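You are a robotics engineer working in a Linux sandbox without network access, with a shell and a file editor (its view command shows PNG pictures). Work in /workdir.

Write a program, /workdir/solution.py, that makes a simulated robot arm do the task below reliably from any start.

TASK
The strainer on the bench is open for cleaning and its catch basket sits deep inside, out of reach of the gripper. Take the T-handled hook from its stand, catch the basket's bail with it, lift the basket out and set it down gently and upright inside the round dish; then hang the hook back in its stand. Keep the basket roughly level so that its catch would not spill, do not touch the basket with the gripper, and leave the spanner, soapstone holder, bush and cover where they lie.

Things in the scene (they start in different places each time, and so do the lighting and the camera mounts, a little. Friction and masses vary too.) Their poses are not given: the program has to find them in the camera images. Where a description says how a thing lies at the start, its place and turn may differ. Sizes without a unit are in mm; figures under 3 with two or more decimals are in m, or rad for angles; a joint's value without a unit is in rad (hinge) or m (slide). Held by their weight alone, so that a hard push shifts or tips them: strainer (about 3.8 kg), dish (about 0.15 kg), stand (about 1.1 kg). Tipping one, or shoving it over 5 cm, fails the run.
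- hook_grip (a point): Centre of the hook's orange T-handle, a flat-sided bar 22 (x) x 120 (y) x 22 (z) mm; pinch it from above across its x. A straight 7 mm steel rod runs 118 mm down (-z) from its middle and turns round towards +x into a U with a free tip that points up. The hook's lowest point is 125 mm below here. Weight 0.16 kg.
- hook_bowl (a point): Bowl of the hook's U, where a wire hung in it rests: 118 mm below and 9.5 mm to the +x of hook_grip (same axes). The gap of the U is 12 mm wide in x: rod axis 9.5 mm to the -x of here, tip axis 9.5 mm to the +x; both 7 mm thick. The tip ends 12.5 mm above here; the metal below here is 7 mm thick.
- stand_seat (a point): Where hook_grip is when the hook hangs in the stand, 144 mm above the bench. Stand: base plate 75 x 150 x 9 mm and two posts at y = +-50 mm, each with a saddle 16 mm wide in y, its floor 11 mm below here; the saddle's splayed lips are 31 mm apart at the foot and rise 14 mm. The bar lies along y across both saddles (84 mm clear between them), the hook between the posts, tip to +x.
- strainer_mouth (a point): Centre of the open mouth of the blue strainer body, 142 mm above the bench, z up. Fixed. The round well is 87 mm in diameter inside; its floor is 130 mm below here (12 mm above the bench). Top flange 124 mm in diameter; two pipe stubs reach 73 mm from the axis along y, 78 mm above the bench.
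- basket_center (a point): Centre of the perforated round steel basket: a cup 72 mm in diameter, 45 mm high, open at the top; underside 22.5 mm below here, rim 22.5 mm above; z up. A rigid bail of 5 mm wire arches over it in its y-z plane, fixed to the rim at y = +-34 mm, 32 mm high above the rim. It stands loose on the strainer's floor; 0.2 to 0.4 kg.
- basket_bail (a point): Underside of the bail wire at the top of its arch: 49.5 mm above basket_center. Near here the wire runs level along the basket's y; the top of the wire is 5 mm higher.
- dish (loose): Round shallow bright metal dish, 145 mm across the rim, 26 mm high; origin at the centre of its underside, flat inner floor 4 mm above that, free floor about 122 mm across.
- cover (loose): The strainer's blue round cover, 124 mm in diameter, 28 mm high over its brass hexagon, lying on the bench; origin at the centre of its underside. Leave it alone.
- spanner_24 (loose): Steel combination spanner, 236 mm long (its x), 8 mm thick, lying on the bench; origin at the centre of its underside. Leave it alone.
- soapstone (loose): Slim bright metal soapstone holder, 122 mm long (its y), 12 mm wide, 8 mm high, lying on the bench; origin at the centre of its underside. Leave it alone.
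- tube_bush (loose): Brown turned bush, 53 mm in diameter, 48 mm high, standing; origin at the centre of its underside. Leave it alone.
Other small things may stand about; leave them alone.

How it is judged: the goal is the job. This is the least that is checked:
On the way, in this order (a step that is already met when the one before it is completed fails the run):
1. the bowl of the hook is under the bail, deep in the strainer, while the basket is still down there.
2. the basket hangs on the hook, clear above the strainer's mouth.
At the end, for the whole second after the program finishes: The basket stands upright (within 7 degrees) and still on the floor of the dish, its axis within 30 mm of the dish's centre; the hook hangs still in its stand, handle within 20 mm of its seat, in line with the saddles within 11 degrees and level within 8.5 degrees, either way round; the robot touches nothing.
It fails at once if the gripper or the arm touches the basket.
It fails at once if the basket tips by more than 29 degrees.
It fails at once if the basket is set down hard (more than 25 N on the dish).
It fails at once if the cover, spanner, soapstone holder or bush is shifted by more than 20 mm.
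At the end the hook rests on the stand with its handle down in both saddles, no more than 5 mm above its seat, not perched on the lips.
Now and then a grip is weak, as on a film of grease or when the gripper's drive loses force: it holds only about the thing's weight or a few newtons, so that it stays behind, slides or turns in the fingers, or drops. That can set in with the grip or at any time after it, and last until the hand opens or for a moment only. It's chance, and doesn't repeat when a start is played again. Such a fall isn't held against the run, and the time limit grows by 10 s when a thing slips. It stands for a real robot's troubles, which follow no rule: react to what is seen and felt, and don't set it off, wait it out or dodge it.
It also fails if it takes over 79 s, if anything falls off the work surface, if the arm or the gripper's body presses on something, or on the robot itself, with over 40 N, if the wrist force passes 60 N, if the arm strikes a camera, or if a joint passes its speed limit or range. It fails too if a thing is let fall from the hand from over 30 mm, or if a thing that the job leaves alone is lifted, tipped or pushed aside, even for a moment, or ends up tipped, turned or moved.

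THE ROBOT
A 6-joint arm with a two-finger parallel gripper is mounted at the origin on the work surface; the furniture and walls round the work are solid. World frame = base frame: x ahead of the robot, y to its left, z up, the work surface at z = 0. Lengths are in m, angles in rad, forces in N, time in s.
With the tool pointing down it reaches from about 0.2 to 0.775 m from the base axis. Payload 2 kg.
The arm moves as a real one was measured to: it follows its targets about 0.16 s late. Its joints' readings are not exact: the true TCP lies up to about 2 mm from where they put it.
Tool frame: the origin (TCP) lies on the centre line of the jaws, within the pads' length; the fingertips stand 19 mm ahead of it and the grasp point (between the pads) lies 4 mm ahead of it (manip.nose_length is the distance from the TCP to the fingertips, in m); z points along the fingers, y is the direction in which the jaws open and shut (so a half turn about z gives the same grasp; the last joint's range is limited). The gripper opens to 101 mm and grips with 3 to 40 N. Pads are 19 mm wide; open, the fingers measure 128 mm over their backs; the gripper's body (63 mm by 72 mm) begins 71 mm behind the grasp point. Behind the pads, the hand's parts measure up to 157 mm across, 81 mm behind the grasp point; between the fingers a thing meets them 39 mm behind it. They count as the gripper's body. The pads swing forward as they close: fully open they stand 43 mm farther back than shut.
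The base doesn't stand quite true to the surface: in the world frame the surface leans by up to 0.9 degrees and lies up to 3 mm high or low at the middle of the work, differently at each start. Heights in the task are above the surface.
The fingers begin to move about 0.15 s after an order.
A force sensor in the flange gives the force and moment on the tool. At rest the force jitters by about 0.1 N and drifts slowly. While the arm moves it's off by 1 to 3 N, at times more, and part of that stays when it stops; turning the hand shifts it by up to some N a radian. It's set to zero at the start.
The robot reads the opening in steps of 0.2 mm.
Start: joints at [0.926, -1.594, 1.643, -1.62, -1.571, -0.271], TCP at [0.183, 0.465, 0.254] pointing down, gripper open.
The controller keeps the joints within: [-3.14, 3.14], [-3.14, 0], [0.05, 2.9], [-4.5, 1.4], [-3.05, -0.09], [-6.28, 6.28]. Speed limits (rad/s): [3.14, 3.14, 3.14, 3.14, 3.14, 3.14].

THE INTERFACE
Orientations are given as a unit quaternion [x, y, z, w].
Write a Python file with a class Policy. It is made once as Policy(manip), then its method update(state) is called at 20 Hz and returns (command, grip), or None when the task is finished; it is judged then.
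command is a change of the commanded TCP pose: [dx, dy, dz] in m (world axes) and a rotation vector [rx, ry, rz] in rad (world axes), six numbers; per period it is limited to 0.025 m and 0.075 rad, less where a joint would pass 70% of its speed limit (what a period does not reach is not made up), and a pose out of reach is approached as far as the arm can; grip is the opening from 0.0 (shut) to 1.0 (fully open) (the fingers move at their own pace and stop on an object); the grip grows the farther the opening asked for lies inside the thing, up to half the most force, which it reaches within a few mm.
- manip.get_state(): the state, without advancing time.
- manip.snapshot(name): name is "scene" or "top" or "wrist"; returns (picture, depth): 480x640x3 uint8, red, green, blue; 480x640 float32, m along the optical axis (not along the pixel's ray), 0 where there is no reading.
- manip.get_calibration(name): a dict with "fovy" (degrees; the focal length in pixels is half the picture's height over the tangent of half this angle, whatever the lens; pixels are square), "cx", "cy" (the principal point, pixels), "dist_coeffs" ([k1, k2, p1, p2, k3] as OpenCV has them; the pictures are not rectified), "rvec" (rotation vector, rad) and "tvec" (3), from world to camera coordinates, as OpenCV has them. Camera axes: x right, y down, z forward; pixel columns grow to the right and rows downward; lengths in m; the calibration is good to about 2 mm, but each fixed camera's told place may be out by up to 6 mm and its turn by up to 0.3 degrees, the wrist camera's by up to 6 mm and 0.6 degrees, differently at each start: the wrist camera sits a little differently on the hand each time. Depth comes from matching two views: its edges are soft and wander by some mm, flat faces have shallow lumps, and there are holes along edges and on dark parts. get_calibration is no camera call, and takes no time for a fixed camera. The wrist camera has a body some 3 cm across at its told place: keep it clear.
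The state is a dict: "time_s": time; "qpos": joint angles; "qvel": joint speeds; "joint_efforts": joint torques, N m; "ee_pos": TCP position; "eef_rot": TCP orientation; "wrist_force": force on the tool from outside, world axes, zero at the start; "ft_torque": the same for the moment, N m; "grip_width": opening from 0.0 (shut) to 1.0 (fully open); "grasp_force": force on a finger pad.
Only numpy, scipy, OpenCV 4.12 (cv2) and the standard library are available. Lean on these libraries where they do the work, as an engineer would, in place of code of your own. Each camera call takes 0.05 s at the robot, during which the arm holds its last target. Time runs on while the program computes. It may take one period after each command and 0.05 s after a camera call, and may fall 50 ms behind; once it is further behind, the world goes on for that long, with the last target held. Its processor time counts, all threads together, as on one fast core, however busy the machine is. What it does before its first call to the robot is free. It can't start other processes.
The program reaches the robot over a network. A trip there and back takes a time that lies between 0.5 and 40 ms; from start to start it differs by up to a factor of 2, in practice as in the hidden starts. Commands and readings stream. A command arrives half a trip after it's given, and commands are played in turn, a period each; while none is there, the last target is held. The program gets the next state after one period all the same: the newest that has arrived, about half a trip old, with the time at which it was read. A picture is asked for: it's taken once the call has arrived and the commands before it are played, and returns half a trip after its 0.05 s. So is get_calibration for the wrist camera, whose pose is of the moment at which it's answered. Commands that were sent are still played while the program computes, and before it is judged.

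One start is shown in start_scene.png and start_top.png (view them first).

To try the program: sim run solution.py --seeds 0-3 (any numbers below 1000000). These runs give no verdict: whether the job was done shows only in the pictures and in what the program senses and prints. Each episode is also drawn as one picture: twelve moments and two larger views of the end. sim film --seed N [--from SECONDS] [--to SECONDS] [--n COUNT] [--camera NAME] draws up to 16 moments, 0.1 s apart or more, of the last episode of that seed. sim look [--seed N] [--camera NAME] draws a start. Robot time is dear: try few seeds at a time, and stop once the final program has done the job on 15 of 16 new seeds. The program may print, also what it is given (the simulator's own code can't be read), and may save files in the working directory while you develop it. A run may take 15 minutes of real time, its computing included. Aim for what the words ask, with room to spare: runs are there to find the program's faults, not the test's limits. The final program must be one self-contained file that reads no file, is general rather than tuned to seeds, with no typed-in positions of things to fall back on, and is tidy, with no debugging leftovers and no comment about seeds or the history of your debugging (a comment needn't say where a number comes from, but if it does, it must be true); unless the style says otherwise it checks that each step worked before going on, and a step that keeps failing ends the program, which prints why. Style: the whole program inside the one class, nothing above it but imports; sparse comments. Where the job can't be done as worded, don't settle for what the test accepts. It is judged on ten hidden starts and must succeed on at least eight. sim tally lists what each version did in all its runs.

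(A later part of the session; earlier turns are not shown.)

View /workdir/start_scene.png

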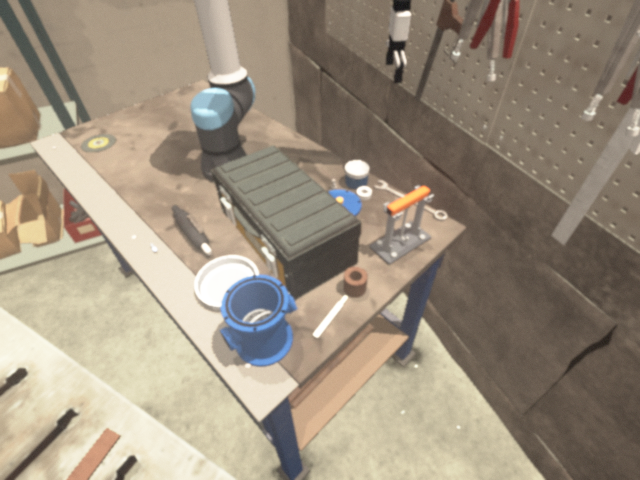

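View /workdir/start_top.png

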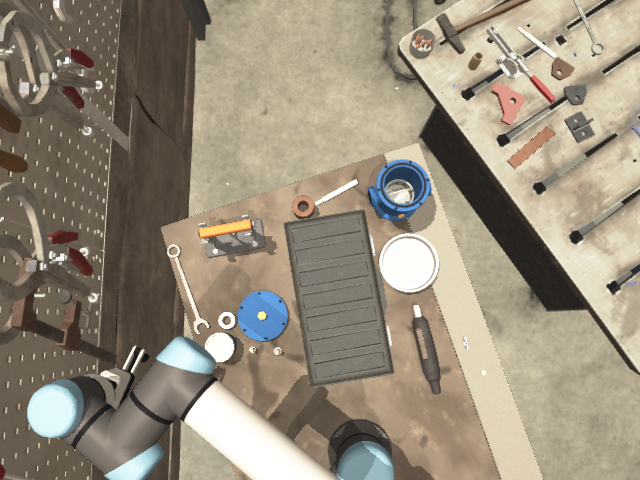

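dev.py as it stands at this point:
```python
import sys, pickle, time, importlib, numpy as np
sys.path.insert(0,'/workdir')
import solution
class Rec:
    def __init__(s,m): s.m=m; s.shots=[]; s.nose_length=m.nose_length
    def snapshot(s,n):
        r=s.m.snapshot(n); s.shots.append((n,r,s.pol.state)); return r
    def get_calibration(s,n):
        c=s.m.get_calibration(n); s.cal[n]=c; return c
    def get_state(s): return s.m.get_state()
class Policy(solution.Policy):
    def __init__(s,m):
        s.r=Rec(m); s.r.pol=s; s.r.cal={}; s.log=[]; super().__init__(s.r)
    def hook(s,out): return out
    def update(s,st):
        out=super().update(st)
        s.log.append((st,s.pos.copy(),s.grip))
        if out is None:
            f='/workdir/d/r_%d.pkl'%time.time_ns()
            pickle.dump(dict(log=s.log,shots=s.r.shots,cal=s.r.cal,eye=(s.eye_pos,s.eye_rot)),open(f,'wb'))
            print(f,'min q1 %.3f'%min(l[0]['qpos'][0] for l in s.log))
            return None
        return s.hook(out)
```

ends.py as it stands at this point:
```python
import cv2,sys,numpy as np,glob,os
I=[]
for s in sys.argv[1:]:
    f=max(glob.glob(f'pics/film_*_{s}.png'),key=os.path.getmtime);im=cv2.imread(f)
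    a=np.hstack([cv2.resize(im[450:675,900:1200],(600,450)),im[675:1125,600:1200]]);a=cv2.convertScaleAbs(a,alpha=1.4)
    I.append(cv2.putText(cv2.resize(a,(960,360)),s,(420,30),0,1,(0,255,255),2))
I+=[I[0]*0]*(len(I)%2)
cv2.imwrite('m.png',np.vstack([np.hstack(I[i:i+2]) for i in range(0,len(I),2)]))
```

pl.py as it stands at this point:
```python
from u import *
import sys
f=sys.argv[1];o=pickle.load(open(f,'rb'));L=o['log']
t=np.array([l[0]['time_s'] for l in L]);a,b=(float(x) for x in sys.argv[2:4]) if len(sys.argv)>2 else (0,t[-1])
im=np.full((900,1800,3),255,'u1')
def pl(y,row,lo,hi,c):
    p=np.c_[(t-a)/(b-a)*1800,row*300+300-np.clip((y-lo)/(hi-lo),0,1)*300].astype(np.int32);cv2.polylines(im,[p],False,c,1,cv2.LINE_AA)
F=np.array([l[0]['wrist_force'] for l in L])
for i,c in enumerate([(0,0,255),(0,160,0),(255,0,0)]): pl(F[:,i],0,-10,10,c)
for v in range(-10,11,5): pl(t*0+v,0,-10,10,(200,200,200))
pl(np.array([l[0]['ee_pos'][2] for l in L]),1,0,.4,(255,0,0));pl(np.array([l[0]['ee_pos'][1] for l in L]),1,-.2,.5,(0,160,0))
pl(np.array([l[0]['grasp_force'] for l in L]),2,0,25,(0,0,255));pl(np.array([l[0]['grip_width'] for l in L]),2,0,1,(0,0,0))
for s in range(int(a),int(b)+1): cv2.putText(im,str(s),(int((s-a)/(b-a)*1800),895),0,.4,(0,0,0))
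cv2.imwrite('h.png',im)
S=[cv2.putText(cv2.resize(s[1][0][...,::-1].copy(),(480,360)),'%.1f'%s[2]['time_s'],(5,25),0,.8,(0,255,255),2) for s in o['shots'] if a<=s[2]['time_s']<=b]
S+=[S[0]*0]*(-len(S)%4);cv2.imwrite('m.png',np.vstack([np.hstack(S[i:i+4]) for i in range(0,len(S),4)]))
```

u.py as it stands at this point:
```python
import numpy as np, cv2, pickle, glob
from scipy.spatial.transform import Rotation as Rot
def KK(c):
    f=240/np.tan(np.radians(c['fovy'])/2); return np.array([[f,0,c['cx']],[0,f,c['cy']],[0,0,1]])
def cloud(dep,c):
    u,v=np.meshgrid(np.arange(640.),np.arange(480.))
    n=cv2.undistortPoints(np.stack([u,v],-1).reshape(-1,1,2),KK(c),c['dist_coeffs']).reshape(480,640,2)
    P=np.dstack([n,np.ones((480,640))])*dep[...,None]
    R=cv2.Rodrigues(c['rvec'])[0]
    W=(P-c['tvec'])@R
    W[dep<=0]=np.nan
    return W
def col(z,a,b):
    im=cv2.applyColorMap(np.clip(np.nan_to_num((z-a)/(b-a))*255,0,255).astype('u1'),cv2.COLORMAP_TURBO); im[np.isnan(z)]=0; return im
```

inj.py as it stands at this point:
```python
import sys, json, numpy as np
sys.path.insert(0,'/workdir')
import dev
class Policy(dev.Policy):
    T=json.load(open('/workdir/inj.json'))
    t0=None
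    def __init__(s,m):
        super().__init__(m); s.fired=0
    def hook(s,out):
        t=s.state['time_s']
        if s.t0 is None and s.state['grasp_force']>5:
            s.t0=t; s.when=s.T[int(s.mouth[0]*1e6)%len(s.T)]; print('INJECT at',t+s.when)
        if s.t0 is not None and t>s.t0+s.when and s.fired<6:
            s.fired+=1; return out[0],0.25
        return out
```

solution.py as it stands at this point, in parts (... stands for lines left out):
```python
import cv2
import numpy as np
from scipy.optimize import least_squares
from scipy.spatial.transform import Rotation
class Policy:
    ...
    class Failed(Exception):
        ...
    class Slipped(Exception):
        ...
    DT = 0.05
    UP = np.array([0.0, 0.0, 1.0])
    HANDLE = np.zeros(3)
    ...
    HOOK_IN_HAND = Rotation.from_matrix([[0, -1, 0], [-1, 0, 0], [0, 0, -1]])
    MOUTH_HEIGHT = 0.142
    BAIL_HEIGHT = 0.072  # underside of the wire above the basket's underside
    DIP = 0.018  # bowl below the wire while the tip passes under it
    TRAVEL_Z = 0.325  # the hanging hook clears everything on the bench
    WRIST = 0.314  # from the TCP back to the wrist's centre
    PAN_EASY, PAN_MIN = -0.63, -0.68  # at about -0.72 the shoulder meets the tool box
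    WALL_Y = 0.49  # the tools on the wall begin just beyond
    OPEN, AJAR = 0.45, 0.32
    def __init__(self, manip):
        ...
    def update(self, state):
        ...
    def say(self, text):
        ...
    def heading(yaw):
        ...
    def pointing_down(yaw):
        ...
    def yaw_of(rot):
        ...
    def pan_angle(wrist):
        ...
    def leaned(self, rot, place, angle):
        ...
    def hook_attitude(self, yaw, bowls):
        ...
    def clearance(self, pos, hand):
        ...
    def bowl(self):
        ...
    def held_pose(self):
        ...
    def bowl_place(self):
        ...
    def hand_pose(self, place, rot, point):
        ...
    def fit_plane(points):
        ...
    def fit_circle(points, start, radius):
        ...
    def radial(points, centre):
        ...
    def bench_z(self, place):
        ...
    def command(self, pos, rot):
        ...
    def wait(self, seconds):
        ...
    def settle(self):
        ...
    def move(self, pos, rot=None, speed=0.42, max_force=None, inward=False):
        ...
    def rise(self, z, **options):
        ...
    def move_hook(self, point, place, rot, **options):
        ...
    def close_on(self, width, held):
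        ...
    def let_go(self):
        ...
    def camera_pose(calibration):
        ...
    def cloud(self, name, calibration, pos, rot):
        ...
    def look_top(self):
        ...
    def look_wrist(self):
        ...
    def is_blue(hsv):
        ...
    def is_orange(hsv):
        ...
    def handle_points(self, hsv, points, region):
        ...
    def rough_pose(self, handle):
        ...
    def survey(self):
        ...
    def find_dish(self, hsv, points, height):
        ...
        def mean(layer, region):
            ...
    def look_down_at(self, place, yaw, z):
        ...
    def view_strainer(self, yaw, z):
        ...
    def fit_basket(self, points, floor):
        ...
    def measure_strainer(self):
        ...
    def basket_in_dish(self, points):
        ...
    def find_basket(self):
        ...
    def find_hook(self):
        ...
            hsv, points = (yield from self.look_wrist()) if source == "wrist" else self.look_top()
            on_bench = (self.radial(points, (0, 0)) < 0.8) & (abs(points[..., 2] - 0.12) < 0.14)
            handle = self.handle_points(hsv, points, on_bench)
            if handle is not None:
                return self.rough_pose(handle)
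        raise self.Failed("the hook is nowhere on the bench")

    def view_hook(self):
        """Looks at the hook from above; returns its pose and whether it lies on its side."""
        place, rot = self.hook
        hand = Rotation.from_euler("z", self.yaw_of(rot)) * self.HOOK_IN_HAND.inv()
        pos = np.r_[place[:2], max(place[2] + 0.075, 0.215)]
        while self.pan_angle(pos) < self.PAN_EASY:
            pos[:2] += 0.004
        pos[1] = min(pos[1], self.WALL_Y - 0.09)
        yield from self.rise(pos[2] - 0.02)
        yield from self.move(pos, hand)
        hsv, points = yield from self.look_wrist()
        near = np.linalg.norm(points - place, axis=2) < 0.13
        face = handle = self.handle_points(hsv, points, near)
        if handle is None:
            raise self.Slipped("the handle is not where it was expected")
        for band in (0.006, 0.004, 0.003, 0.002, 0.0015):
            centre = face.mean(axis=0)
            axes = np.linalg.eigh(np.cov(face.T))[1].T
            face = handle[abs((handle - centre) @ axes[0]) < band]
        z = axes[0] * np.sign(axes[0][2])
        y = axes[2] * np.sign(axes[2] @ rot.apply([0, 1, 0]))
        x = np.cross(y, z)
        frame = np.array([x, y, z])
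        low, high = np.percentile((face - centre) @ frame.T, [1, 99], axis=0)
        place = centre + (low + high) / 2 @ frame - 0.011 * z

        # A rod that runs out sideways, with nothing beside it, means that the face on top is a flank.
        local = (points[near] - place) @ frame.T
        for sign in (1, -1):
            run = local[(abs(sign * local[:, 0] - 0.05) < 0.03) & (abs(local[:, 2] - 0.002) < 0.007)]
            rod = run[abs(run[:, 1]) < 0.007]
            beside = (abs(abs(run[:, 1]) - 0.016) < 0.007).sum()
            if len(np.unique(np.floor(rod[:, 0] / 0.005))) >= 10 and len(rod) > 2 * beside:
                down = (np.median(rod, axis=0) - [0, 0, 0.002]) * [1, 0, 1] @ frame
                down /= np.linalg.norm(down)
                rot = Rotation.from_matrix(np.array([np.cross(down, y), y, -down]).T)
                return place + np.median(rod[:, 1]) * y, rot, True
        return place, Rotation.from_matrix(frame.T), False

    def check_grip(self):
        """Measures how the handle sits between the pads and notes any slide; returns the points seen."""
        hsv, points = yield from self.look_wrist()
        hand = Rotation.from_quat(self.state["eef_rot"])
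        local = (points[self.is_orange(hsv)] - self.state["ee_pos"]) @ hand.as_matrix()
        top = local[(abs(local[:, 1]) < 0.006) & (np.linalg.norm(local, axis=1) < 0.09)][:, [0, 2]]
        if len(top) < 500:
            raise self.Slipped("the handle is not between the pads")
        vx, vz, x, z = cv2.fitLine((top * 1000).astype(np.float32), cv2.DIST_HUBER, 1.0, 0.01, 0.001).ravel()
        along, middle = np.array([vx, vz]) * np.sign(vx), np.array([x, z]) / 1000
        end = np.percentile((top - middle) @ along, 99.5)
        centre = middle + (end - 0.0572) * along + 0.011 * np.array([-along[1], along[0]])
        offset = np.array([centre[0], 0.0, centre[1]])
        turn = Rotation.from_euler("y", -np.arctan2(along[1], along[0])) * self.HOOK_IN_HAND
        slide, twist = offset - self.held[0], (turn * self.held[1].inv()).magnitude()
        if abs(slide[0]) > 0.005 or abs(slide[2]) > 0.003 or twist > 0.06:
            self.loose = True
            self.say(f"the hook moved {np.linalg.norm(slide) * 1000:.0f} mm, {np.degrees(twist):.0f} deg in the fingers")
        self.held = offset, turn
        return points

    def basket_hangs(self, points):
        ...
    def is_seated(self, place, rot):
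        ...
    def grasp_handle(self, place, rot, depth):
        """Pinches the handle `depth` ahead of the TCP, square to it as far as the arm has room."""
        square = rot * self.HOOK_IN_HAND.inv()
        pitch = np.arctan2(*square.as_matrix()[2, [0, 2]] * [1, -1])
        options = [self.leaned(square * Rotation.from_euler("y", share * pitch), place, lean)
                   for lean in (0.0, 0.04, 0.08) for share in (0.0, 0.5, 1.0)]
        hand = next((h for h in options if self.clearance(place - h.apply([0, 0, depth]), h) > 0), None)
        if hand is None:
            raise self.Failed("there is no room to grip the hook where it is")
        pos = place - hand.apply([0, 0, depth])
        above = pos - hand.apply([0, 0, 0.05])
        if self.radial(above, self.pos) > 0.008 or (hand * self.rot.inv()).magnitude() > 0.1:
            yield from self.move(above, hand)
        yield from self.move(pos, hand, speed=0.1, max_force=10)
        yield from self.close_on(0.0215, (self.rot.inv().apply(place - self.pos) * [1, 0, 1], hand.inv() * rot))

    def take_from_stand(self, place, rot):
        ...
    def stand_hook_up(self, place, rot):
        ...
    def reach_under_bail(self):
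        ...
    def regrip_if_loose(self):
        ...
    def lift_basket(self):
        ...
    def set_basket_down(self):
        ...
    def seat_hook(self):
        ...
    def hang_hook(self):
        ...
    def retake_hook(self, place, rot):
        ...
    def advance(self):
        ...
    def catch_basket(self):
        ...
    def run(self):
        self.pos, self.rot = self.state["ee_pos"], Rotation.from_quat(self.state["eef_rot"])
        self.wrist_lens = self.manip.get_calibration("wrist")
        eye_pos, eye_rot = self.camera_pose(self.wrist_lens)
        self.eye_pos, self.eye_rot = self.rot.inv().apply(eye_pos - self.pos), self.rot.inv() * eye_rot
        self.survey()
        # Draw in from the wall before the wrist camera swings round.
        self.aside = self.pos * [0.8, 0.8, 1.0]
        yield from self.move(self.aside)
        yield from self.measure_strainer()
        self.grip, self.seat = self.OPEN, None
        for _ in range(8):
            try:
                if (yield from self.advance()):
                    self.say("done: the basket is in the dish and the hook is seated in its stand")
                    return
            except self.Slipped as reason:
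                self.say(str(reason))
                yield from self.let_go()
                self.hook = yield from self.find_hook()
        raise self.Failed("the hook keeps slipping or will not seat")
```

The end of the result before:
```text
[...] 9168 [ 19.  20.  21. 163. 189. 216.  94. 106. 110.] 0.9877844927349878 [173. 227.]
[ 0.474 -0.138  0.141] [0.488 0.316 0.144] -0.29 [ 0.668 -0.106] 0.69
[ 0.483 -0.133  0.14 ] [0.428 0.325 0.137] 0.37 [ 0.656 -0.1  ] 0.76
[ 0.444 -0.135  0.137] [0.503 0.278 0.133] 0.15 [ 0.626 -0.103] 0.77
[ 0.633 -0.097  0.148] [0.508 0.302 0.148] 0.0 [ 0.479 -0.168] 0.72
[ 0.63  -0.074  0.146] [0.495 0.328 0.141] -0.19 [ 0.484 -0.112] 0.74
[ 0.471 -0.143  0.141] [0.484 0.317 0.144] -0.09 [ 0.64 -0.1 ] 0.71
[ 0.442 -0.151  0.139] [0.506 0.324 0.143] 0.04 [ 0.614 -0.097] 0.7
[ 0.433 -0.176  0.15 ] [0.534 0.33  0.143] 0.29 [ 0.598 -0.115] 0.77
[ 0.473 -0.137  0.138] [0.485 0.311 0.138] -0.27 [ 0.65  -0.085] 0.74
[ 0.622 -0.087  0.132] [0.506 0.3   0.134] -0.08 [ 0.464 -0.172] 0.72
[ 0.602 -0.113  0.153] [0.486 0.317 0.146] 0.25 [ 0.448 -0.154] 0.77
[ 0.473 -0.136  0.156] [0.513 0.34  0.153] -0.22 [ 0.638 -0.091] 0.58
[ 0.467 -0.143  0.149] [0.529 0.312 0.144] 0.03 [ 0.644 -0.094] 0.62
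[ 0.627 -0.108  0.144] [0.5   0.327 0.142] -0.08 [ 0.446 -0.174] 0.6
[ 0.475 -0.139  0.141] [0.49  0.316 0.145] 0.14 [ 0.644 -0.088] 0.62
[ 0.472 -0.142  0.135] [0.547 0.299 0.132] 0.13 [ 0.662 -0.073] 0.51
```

```bash
cd /workdir; python3 - <<'E'
s=open('solution.py').read()
def rep(a,b):
    global s
    assert a in s,a
    s=s.replace(a,b)
rep('Rotation.from_euler("y", share * pitch)','Rotation.from_euler("y", -share * pitch)')
rep('''            raise self.Slipped("the handle is not between the pads")
''','''            self.say("the handle cannot be made out between the pads")
            self.loose = True
            return points
''')
rep('''                self.hook = yield from self.find_hook()
''','''                self.hook = yield from self.find_hook()
                if self.radial(self.hook[0], self.dish) < 0.2:
                    self.delivered = False
''')
open('solution.py','w').write(s)
E
cat > inj.py <<'E'
import sys, json, os, numpy as np
sys.path.insert(0,'/workdir')
import dev
class Policy(dev.Policy):
    t0=None
    def __init__(s,m):
        super().__init__(m); s.fired=0; s.when=1e9
        for i,w in enumerate(json.load(open('/workdir/inj.json'))):
            try: os.mkdir('/workdir/claim/%d'%i); s.when=w; break
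            except FileExistsError: pass
    def hook(s,out):
        t=s.state['time_s']
        if s.t0 is None and s.state['grasp_force']>5:
            s.t0=t; print('INJECT at',t+abs(s.when), 'loose' if s.when<0 else 'drop')
        if s.t0 is not None and t>s.t0+abs(s.when) and s.fired<5:
            s.fired+=1
            if s.when<0: s.loose=True; s.fired=9; return out
            return out[0],0.25
        return out
E
cat > inj.sh <<'E'
rm -rf claim; mkdir claim; echo "$1" > inj.json; sim run inj.py --seeds $2 | grep -v -e drawn -e printed: | cut -c1-200
E
bash inj.sh '[0.3,2.7,8.9,-6]' 43-46
```

```text
seed 43: stopped at 0.11 s: the program stopped with an error, or used up its computing time (0.11 s)
  peaks (forces smoothed over 0.04 s; joint_speed as a share of its limit): {'wrist_N': 0.04, 'joint_speed': 0.0}
    Traceback (most recent call last):
      File "/workdir/dev.py", line 23, in update
        return s.hook(out)
               ~~~~~~^^^^^
    TypeError: 'tuple' object is not callable
seed 44: stopped at 0.11 s: the program stopped with an error, or used up its computing time (0.11 s)
  peaks (forces smoothed over 0.04 s; joint_speed as a share of its limit): {'wrist_N': 0.01, 'joint_speed': 0.0}
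    Traceback (most recent call last):
      File "/workdir/dev.py", line 23, in update
        return s.hook(out)
               ~~~~~~^^^^^
    TypeError: 'tuple' object is not callable
seed 45: stopped at 0.12 s: the program stopped with an error, or used up its computing time (0.12 s)
  peaks (forces smoothed over 0.04 s; joint_speed as a share of its limit): {'wrist_N': 0.02, 'joint_speed': 0.0}
    Traceback (most recent call last):
      File "/workdir/dev.py", line 23, in update
        return s.hook(out)
               ~~~~~~^^^^^
    TypeError: 'tuple' object is not callable
seed 46: stopped at 0.12 s: the program stopped with an error, or used up its computing time (0.12 s)
  peaks (forces smoothed over 0.04 s; joint_speed as a share of its limit): {'wrist_N': 0.01, 'joint_speed': 0.0}
    Traceback (most recent call last):
      File "/workdir/dev.py", line 23, in update
        return s.hook(out)
               ~~~~~~^^^^^
    TypeError: 'tuple' object is not callable
4 run
```

```bash
cd /workdir; sed -i 's/def hook(/def tamper(/; s/s\.hook(out)/s.tamper(out)/' dev.py inj.py; bash inj.sh '[0.3,2.7,8.9,-6]' 43-46; python3 ends.py 43 44 45 46
```

View /workdir/m.png

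```text
seed 43: ran (44.65 s, 0.12 s of it while the program computed)
  peaks (forces smoothed over 0.04 s; joint_speed as a share of its limit): {'wrist_N': 13.75, 'joint_speed': 0.43}
    [  7.1 s] bail at [ 0.451 -0.137  0.086], yaw 0.06; dish at [ 0.617 -0.101  0.005]
    INJECT at 11.9083 drop
    [ 12.6 s] the hook moved 23 mm, 0 deg in the fingers
    [ 28.4 s] the basket hangs on the hook
    [ 37.0 s] the basket stands in the dish
    [ 43.2 s] done: the basket is in the dish and the hook is seated in its stand
    /workdir/d/r_1799218967813971473.pkl min q1 -0.630
seed 44: ran (17.5 s, 0.07 s of it while the program computed)
  peaks (forces smoothed over 0.04 s; joint_speed as a share of its limit): {'wrist_N': 32.47, 'joint_speed': 0.44}
    [  7.0 s] bail at [ 0.432 -0.19   0.085], yaw 0.83; dish at [ 0.633 -0.085  0.006]
    INJECT at 14.866700000000002 drop
    [ 13.1 s] the hook moved 9 mm, 0 deg in the fingers
    [ 16.1 s] the hook is out of its seat
    [ 16.1 s] giving up: there is no room to grip the hook where it is
    /workdir/d/r_1799218873443747156.pkl min q1 -0.633
seed 45: ran (47.78 s, 0.07 s of it while the program computed)
  peaks (forces smoothed over 0.04 s; joint_speed as a share of its limit): {'wrist_N': 21.55, 'joint_speed': 0.43}
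    [  7.1 s] bail at [ 0.489 -0.139  0.084], yaw 0.47; dish at [ 0.645 -0.083  0.003]
    INJECT at 20.8833 drop
    [ 21.4 s] the hook moved 68 mm, 1 deg in the fingers
    [ 21.5 s] the hook left the fingers
    [ 24.3 s] the hook is out of its seat
    [ 31.7 s] the basket hangs on the hook
    [ 40.2 s] the basket stands in the dish
    [ 46.4 s] the hook is out of its seat
    [ 46.4 s] giving up: there is no room to grip the hook where it is
    /workdir/d/r_1799218971989882455.pkl min q1 -0.599
seed 46: ran (48.13 s, 0.11 s of it while the program computed)
  peaks (forces smoothed over 0.04 s; joint_speed as a share of its limit): {'wrist_N': 8.1, 'joint_speed': 0.49}
    [  7.1 s] bail at [ 0.435 -0.174  0.085], yaw 0.41; dish at [ 0.601 -0.097  0.005]
    INJECT at 17.35 loose
    [ 21.9 s] the grip is loose
    [ 24.5 s] the hook is out of its seat
    [ 32.0 s] the basket hangs on the hook
    [ 40.6 s] the basket stands in the dish
    [ 46.7 s] done: the basket is in the dish and the hook is seated in its stand
    /workdir/d/r_1799218980119400362.pkl min q1 -0.631
4 run
```

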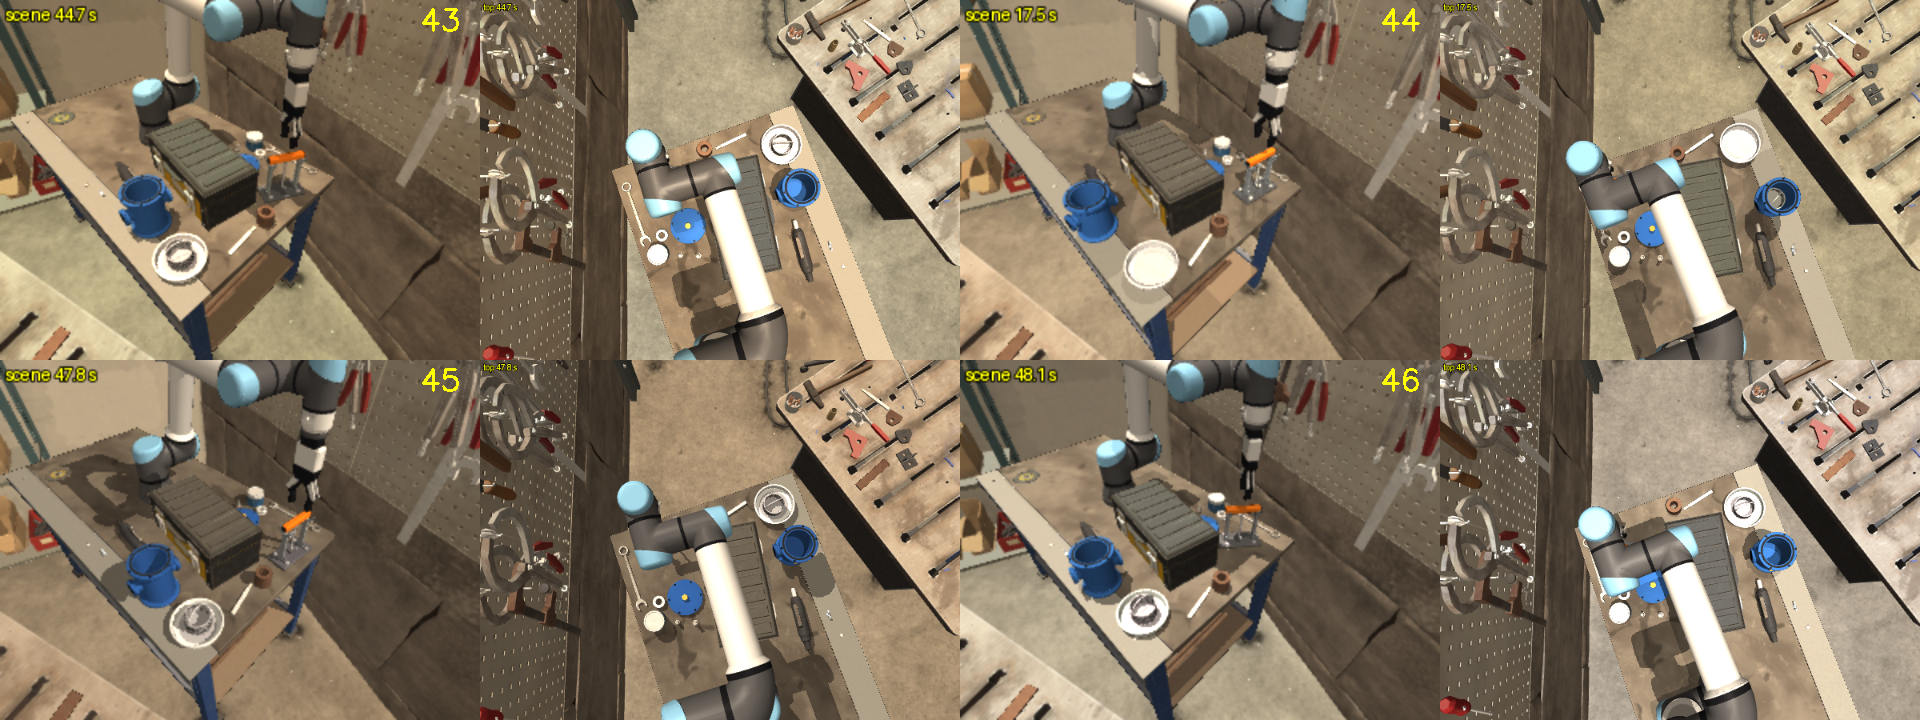

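```bash
cd /workdir; cat > lg.py <<'E'
import pickle,sys,numpy as np
np.set_printoptions(precision=1,suppress=True)
for l in pickle.load(open(sys.argv[1],'rb'))['log'][::int(sys.argv[4]) if len(sys.argv)>4 else 1]:
    s=l[0]
    if float(sys.argv[2])<s['time_s']<float(sys.argv[3]): print('%.2f'%s['time_s'],s['ee_pos']*1e3,'%.1f'%(l[1][2]*1e3),s['wrist_force'],round(s['grasp_force'],1),round(s['grip_width'],3),l[2])
E
python3 lg.py d/r_1799218873443747156.pkl 11.8 16 2; echo; python3 lg.py d/r_1799218971989882455.pkl 42.5 47 2; python3 pl.py d/r_1799218873443747156.pkl 0 17; cp m.png m1.png;  python3 pl.py d/r_1799218971989882455.pkl 9 47
```

View /workdir/m1.png

View /workdir/m.png

```text
11.82 [485.  338.7 129.2] 128.9 [-1.1 -4.5  0.1] 0.0 0.45 0.0
11.92 [484.9 338.7 129. ] 128.9 [-1.1 -4.3  0.5] 0.0 0.45 0.0
12.02 [485.  338.7 129. ] 128.9 [-0.9 -4.6  0.3] 0.0 0.38 0.0
12.12 [485.2 338.7 129.1] 128.9 [ 4.1 -3.8  4.8] 2.2 0.254 0.0
12.22 [485.4 338.8 129.4] 128.9 [ 0.1 -4.6  4.1] 16.1 0.223 0.0
12.32 [485.4 338.8 129.4] 128.9 [ 0.3 -4.5  4.1] 16.1 0.223 0.0
12.42 [485.4 338.8 129.4] 132.6 [ 0.1 -4.6  4.2] 16.1 0.223 0.0
12.52 [485.2 338.7 129.6] 141.4 [ 1.  -4.  -1.9] 16.9 0.223 0.0
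12.62 [484.8 338.6 132.2] 150.3 [-1.5 -4.6 -1.6] 16.8 0.223 0.0
12.72 [484.8 338.6 139. ] 153.9 [-1.5 -4.8 -1.7] 16.8 0.223 0.0
12.82 [485.  338.7 146.8] 153.9 [-1.2 -4.5 -2.1] 16.8 0.223 0.0
12.92 [485.  338.7 151.6] 153.9 [-1.5 -4.  -1.3] 16.8 0.223 0.0
13.02 [484.9 338.7 153.1] 153.9 [-1.3 -4.6 -1.9] 16.8 0.223 0.0
13.12 [484.9 338.7 153.6] 152.6 [-1.4 -4.5 -1.9] 16.8 0.223 0.0
13.30 [484.9 338.7 153.7] 144.7 [-1.4 -4.4 -1.9] 16.8 0.223 0.0
13.40 [485.  338.8 152. ] 139.9 [-1.5 -4.6 -0.6] 16.8 0.223 0.0
13.50 [484.9 339.  146.6] 139.1 [-1.6 -4.1 -1. ] 16.8 0.223 0.0
13.60 [484.8 339.1 142. ] 136.9 [-0.7 -4.6 -1.9] 16.8 0.223 0.0
13.70 [484.8 339.2 139.6] 133.7 [-1.6 -5.2 -1. ] 16.8 0.223 0.0
13.80 [484.8 339.2 137.4] 129.9 [-1.4 -4.3 -1. ] 16.8 0.223 0.0
13.90 [484.8 339.3 134.5] 126.0 [-0.9 -4.3  0.1] 16.8 0.223 0.0
14.00 [484.8 339.2 130.9] 122.8 [-0.9 -3.5 -1.2] 17.2 0.223 0.0
14.10 [485.5 339.6 128.7] 126.5 [-9.  -7.9 34.3] 19.5 0.223 0.0
14.20 [486.  339.8 127.4] 130.2 [-5.9 -6.7 29.5] 15.9 0.223 0.0
14.30 [485.8 339.7 128. ] 130.2 [ 1.5 -3.   2.8] 16.8 0.22 0.32
14.40 [485.1 339.3 128.9] 130.2 [-0.7 -4.6 -0.7] 17.2 0.218 0.32
14.50 [485.1 339.3 129.8] 130.2 [-1.3 -4.8  0.8] 0.0 0.29 0.32
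14.60 [485.1 339.3 130.1] 130.2 [-1.3 -4.3  0.3] 0.0 0.32 0.32
14.70 [485.1 339.3 130.2] 130.2 [-1.2 -4.2  0.3] 0.0 0.32 0.32
14.80 [485.1 339.3 130.2] 136.1 [-1.2 -4.2  0.1] 0.0 0.32 0.32
14.90 [485.  339.2 130.7] 150.9 [-1.3 -4.5 -0.5] 0.0 0.32 0.32
15.00 [484.9 339.2 135.6] 167.7 [-0.5 -4.1 -1. ] 0.0 0.32 0.32
15.10 [485.  339.3 147.3] 178.7 [-1.  -5.5 -0.9] 0.0 0.307 0.32
15.20 [485.2 339.4 162. ] 181.7 [-2.4 -4.7  0.5] 0.0 0.249 0.45
15.30 [485.3 339.5 173.4] 189.9 [-1.1 -4.7  0.8] 0.0 0.249 0.45
15.40 [485.1 339.4 180.1] 195.0 [-1.  -3.5 -0.8] 0.0 0.322 0.45
15.50 [485.1 339.4 187.2] 200.0 [-0.7 -4.9  0.3] 0.0 0.443 0.45
15.60 [485.1 339.4 192.8] 210.0 [-1.6 -4.8 -0.3] 0.0 0.45 0.45
15.70 [485.  339.2 198.7] 215.0 [-1.9 -3.4 -0.9] 0.0 0.45 0.45
15.80 [485.  339.  206.7] 215.0 [-1.9 -4.2 -0.1] 0.0 0.45 0.45
15.90 [485.1 338.8 212.3] 215.0 [-1.5 -5.   0.4] 0.0 0.45 0.45

42.58 [541.3 298.6 305.8] 254.6 [-3.2 -3.8  0.4] 18.7 0.211 0.0
42.68 [541.5 298.7 285.4] 230.9 [-4.5 -1.6 -0.3] 18.7 0.211 0.0
42.78 [541.6 298.7 262.4] 210.4 [-3.3 -3.5 -0.8] 18.7 0.211 0.0
42.88 [541.5 298.7 239. ] 195.3 [-3.5 -3.  -1. ] 18.7 0.211 0.0
42.98 [541.3 298.6 218.1] 187.4 [-2.7 -2.4 -0.7] 18.7 0.211 0.0
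43.08 [541.1 298.6 201.7] 186.4 [-3.8 -2.5 -0.6] 18.7 0.211 0.0
43.18 [540.9 298.5 191.7] 186.4 [-4.5 -3.  -3.2] 18.7 0.211 0.0
43.28 [541.  298.5 187.9] 186.4 [-3.6 -2.3 -2. ] 18.7 0.211 0.0
43.38 [541.  298.5 186.7] 186.4 [-3.6 -2.2 -1.8] 18.7 0.211 0.0
43.48 [541.  298.5 186.3] 184.9 [-3.6 -2.6 -1. ] 18.7 0.211 0.0
43.67 [541.  298.5 186.2] 176.6 [-3.6 -2.8 -1.2] 18.7 0.211 0.0
43.77 [541.1 298.6 184.3] 171.4 [-3.7 -2.8 -0.1] 18.7 0.211 0.0
43.87 [541.1 298.6 178.6] 170.6 [-4.  -2.1 -1.3] 18.7 0.211 0.0
43.97 [540.9 298.5 173.6] 168.5 [-3.9 -3.1 -1.4] 18.7 0.211 0.0
44.07 [541.  298.6 171.2] 165.2 [-3.5 -2.5 -1.7] 18.7 0.211 0.0
44.17 [541.  298.6 168.9] 161.4 [-4.2 -2.1 -1. ] 18.7 0.211 0.0
44.27 [541.  298.6 166. ] 157.6 [-4.5 -2.3 -1.2] 18.7 0.211 0.0
44.37 [541.  298.6 162.4] 154.3 [-3.9 -2.8 -1.7] 18.7 0.211 0.0
44.47 [541.  298.6 158.7] 152.1 [-4.  -2.1 -1.1] 18.7 0.211 0.0
44.57 [541.  298.6 155.4] 151.4 [-3.9 -2.6 -1.9] 18.7 0.211 0.0
44.67 [541.3 298.6 153.8] 152.2 [-7.8 -4.2 17.2] 20.9 0.211 0.0
44.77 [541.6 298.7 153.6] 154.8 [-9.3 -4.9 22.2] 21.5 0.211 0.0
44.87 [541.5 298.7 153.9] 154.8 [-4.8 -2.8  7.8] 19.8 0.211 0.32
44.97 [541.3 298.7 154.2] 154.8 [-3.4 -2.5 -0.1] 18.8 0.211 0.32
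45.07 [541.3 298.6 154.5] 154.8 [-3.8 -2.6  0.6] 0.0 0.283 0.32
45.17 [541.3 298.6 154.8] 154.8 [-3.7 -2.6  0.4] 0.0 0.32 0.32
45.27 [541.3 298.6 154.8] 154.8 [-3.6 -2.7  0. ] 0.0 0.32 0.32
45.37 [541.3 298.6 154.8] 160.6 [-3.6 -2.5  0.1] 0.0 0.32 0.32
45.47 [541.2 298.6 155.3] 175.5 [-3.4 -2.8 -0.4] 0.0 0.32 0.32
45.57 [541.1 298.6 160.2] 192.3 [-3.7 -2.2 -1.7] 0.0 0.32 0.32
45.67 [541.3 298.7 171.9] 203.3 [-3.8 -3.2 -0.9] 0.0 0.32 0.32
45.77 [541.5 298.8 186.6] 205.9 [-3.5 -2.8 -0.7] 0.0 0.32 0.45
45.87 [541.6 298.8 198. ] 212.4 [-3.3 -2.8  0.3] 0.0 0.32 0.45
45.97 [541.4 298.6 204.3] 216.3 [-4.1 -2.4  0.3] 0.0 0.332 0.45
46.07 [541.4 298.1 210.1] 216.3 [-3.6 -2.7 -0.2] 0.0 0.445 0.45
46.17 [541.5 297.8 214.3] 216.3 [-3.9 -2.8  0. ] 0.0 0.45 0.45
46.27 [541.4 297.6 215.8] 216.3 [-3.7 -1.7 -0.2] 0.0 0.45 0.45
46.37 [541.4 297.5 216.2] 216.3 [-4.1 -2.  -0.3] 0.0 0.45 0.45
```

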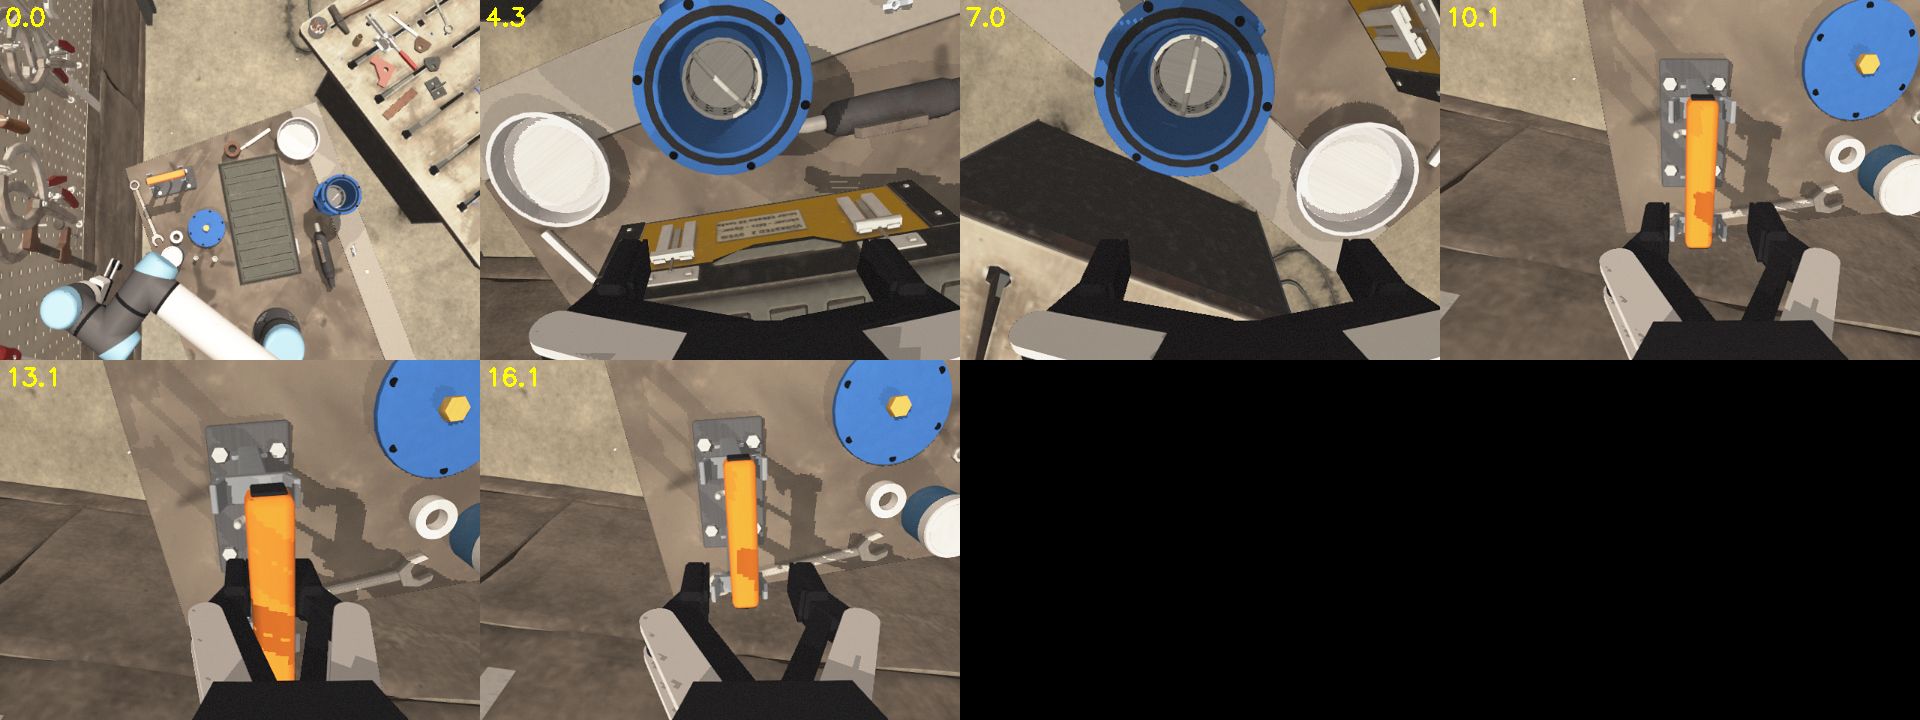

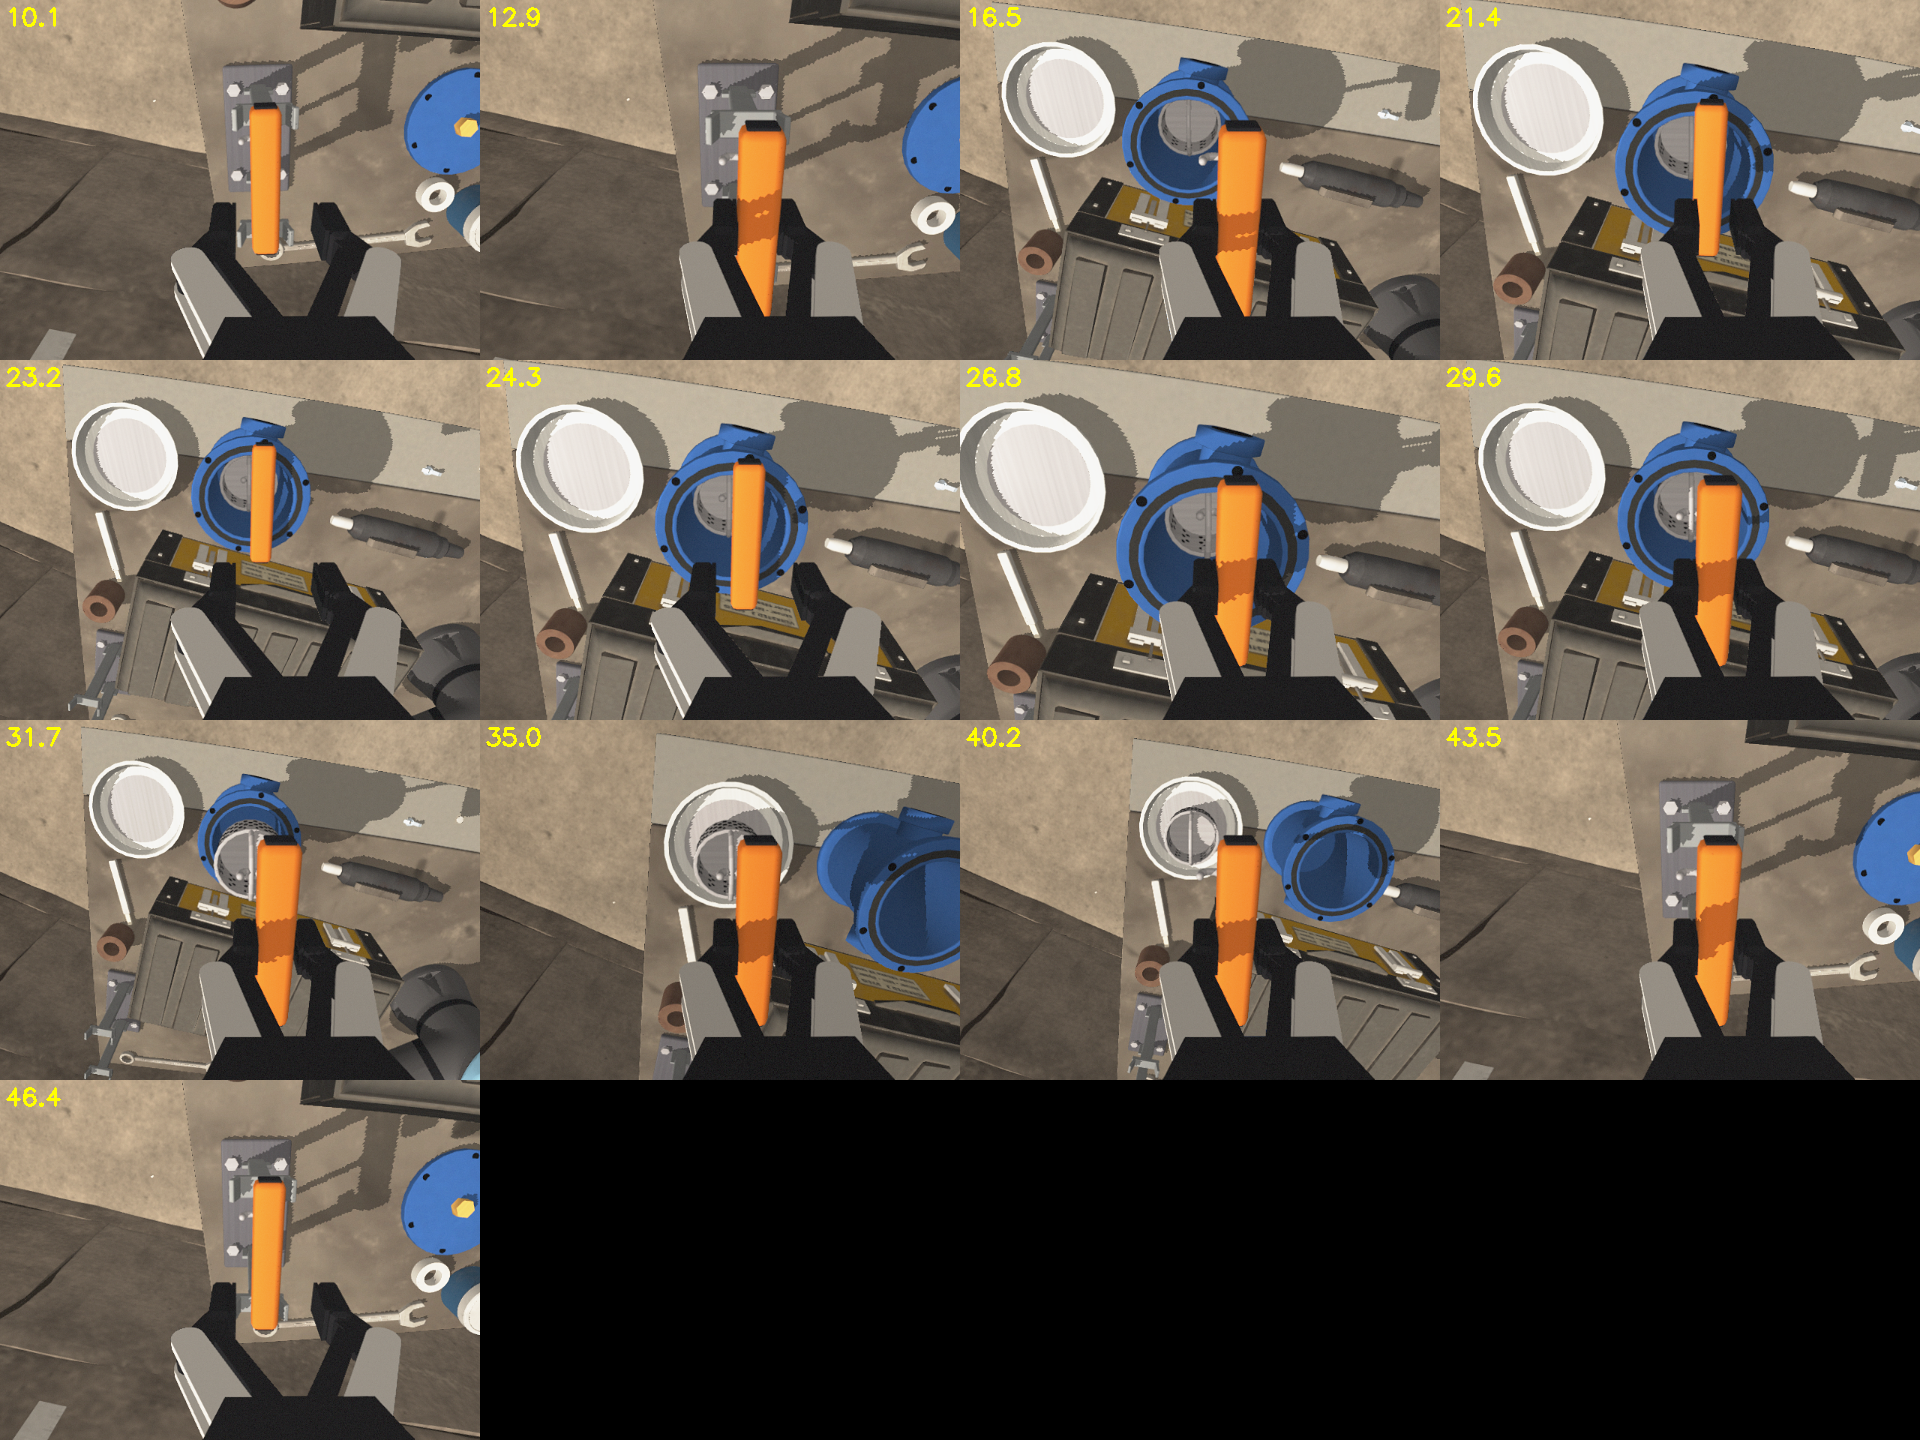

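```bash
cd /workdir; python3 - <<'E'
s=open('solution.py').read()
i=s.index('        face = handle = self.handle_points'); j=s.index('        # A rod that runs out')
s=s[:i]+'''        handle = self.handle_points(hsv, points, near)
        if handle is None:
            raise self.Slipped("the handle is not where it was expected")
        place, frame = self.fit_handle(handle, rot.apply([0, 1, 0]))
        y = frame[1]

'''+s[j:]
s=s.replace('''    def view_hook(self):''','''    def fit_handle(self, handle, along):
        """Centre and axes (as rows) of the handle: y along the bar, z out of its upper face."""
        bar = np.linalg.eigh(np.cov(handle.T))[1][:, 2]
        flank = np.cross(bar, self.UP)
        top = np.cross(flank, bar) / np.linalg.norm(flank)
        best = (0, None, None)
        for roll in np.arange(-0.8, 0.8, 0.04):
            level = handle @ Rotation.from_rotvec(roll * bar).apply(top)
            counts, edges = np.histogram(level, np.arange(level.min(), level.max() + 0.002, 0.0004))
            counts = np.convolve(counts, np.ones(3), "same")
            if counts.max() > best[0]:
                best = counts.max(), level, edges[counts.argmax()] + 0.0002
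        face = handle[abs(best[1] - best[2]) < 0.001]
        for _ in range(3):
            centre = face.mean(axis=0)
            axes = np.linalg.eigh(np.cov(face.T))[1].T
            face = handle[abs((handle - centre) @ axes[0]) < 0.0012]
        z, y = axes[0] * np.sign(axes[0][2]), axes[2] * np.sign(axes[2] @ along)
        frame = np.array([np.cross(y, z), y, z])
        low, high = np.percentile((face - centre) @ frame.T, [1, 99], axis=0)
        return centre + (low + high) / 2 @ frame - 0.011 * z, frame

    def view_hook(self):''')
open('solution.py','w').write(s)
E
cat > t4.py <<'E'
from u import *
import solution,time
np.set_printoptions(precision=1,suppress=True,linewidth=170)
class M:
    def snapshot(s,n): return s.sh
for f in sorted(glob.glob('d/r_*')):
    o=pickle.load(open(f,'rb'));m=M();p=solution.Policy(m);out=''
    for k in (3,len(o['shots'])-1):
        n,m.sh,st=o['shots'][k];R=Rot.from_quat(st['eef_rot'])
        if st['grip_width']<.4 or st['ee_pos'][1]<.2 or n!='wrist':continue
        hsv,pts=p.cloud('wrist',o['cal']['wrist'],st['ee_pos']+R.apply(o['eye'][0]),R*o['eye'][1])
        h=p.handle_points(hsv,pts,np.linalg.norm(pts-st['ee_pos'],axis=2)<.2);t=time.process_time();c,fr=p.fit_handle(h,[0,1,0]);t=time.process_time()-t
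        b=p.fit_plane(pts[(abs(pts[...,2])<.02)&(p.radial(pts,c)<.15)].astype(float))
        out+=f'{c*1e3} h={(c[2]-b@[c[0],c[1],1])*1e3:.1f} tilt={np.degrees(fr[2,:2]+b[:2])} yaw={np.degrees(np.arctan2(fr[0,1],fr[0,0])):.1f} | '
    # lateral position of the handle in the hand and of the tip
    n,m.sh,st=o['shots'][4];R=Rot.from_quat(st['eef_rot'])
    hsv,pts=p.cloud('wrist',o['cal']['wrist'],o['eye'][0],o['eye'][1]);P=pts[p.is_orange(hsv)&(np.linalg.norm(pts,axis=2)<.09)&(pts[...,0]>.01)];P=P[P[:,2]<np.median(P[:,2])+.0012]
    tip=pts[np.linalg.norm(pts-[0,-.018,.111],axis=2)<.01]
    print(out,'y0 %.1f'%(np.percentile(P[:,1],[1,99]).mean()*1e3),'tip',len(tip))
E
python3 t4.py
```

```text
[511.7 321.4 147. ] h=143.0 tilt=[1.2 0.6] yaw=3.6 | [511.5 321.8 147.2] h=143.3 tilt=[1.1 0.1] yaw=3.2 |  y0 -0.7 tip 147
[471.3 311.1 145.1] h=143.4 tilt=[1.  0.5] yaw=21.5 | [471.  311.3 145.1] h=143.4 tilt=[0.8 0.3] yaw=21.5 |  y0 -0.6 tip 137
[510.4 315.9 143.5] h=144.2 tilt=[0.6 0. ] yaw=-16.6 | [510.4 319.1 143.5] h=144.2 tilt=[ 1.1 -0.3] yaw=-16.3 |  y0 0.4 tip 138
[507.9 307.2 145.3] h=143.7 tilt=[ 1.5 -0.1] yaw=-9.8 | [507.8 308.  145.2] h=143.7 tilt=[ 1.1 -0.1] yaw=-9.8 |  y0 -1.0 tip 81
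[463.5 311.8 139.3] h=143.5 tilt=[0.3 0.1] yaw=5.4 | [462.8 311.9 139.3] h=143.6 tilt=[0.4 0.2] yaw=5.5 |  y0 0.5 tip 149
[476.7 280.7 145.2] h=144.0 tilt=[ 0.6 -0.1] yaw=-4.4 | [476.7 281.7 145.2] h=144.0 tilt=[ 0.4 -0. ] yaw=-4.5 |  y0 -0.1 tip 152
[462.2 312.8 143.4] h=143.5 tilt=[0.9 0.4] yaw=13.9 | [462.1 313.2 143.3] h=143.5 tilt=[0.3 0.3] yaw=13.7 |  y0 -0.1 tip 136
[480.9 319.  143.8] h=144.3 tilt=[1.3 0.5] yaw=14.6 | [480.2 319.4 143.7] h=144.3 tilt=[0.6 0.2] yaw=14.5 |  y0 0.7 tip 135
[491.8 321.6 143.8] h=144.0 tilt=[ 0.5 -0.1] yaw=-14.2 | [491.5 322.3 143.7] h=144.0 tilt=[0.4 0. ] yaw=-14.3 |  y0 -0.3 tip 123
[472.  289.7 142.4] h=144.0 tilt=[0.7 0.4] yaw=17.4 | [471.4 289.6 142.5] h=144.1 tilt=[0.2 0.1] yaw=17.4 |  y0 0.4 tip 137
[498.1 314.7 138.1] h=144.1 tilt=[1.2 0.2] yaw=10.1 | [497.5 315.1 138.1] h=144.2 tilt=[0.7 0.2] yaw=10.0 |  y0 -0.4 tip 134
[470.2 307.3 141.6] h=143.7 tilt=[ 1.4 -0.1] yaw=-10.9 |  y0 -0.5 tip 150
[505.2 323.5 141.8] h=144.0 tilt=[-0.1  0. ] yaw=-17.6 |  y0 0.7 tip 131
[522.5 327.3 146.8] h=143.7 tilt=[0.4 0.2] yaw=2.9 |  y0 0.0 tip 171
[490.5 341.  138.4] h=143.7 tilt=[0.2 0.3] yaw=13.9 | [484.  340.2 138.3] h=143.7 tilt=[0.9 0.4] yaw=12.7 |  y0 -2.5 tip 100
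[514.2 292.5 143.3] h=144.1 tilt=[0.5 0. ] yaw=-8.5 | [510.4 293.2 143.2] h=144.1 tilt=[ 1.  -0.1] yaw=-9.1 |  y0 -0.3 tip 0
[545.5 298.3 143.7] h=143.9 tilt=[0.7 0.3] yaw=14.7 | [541.  298.6 143.6] h=143.9 tilt=[1.9 0.8] yaw=14.9 |  y0 -0.7 tip 140
[453.1 314.4 139.6] h=143.7 tilt=[ 0.4 -0. ] yaw=-19.3 | [453.8 314.  139.6] h=143.7 tilt=[-0.4  0.2] yaw=-18.8 |  y0 0.5 tip 158
```

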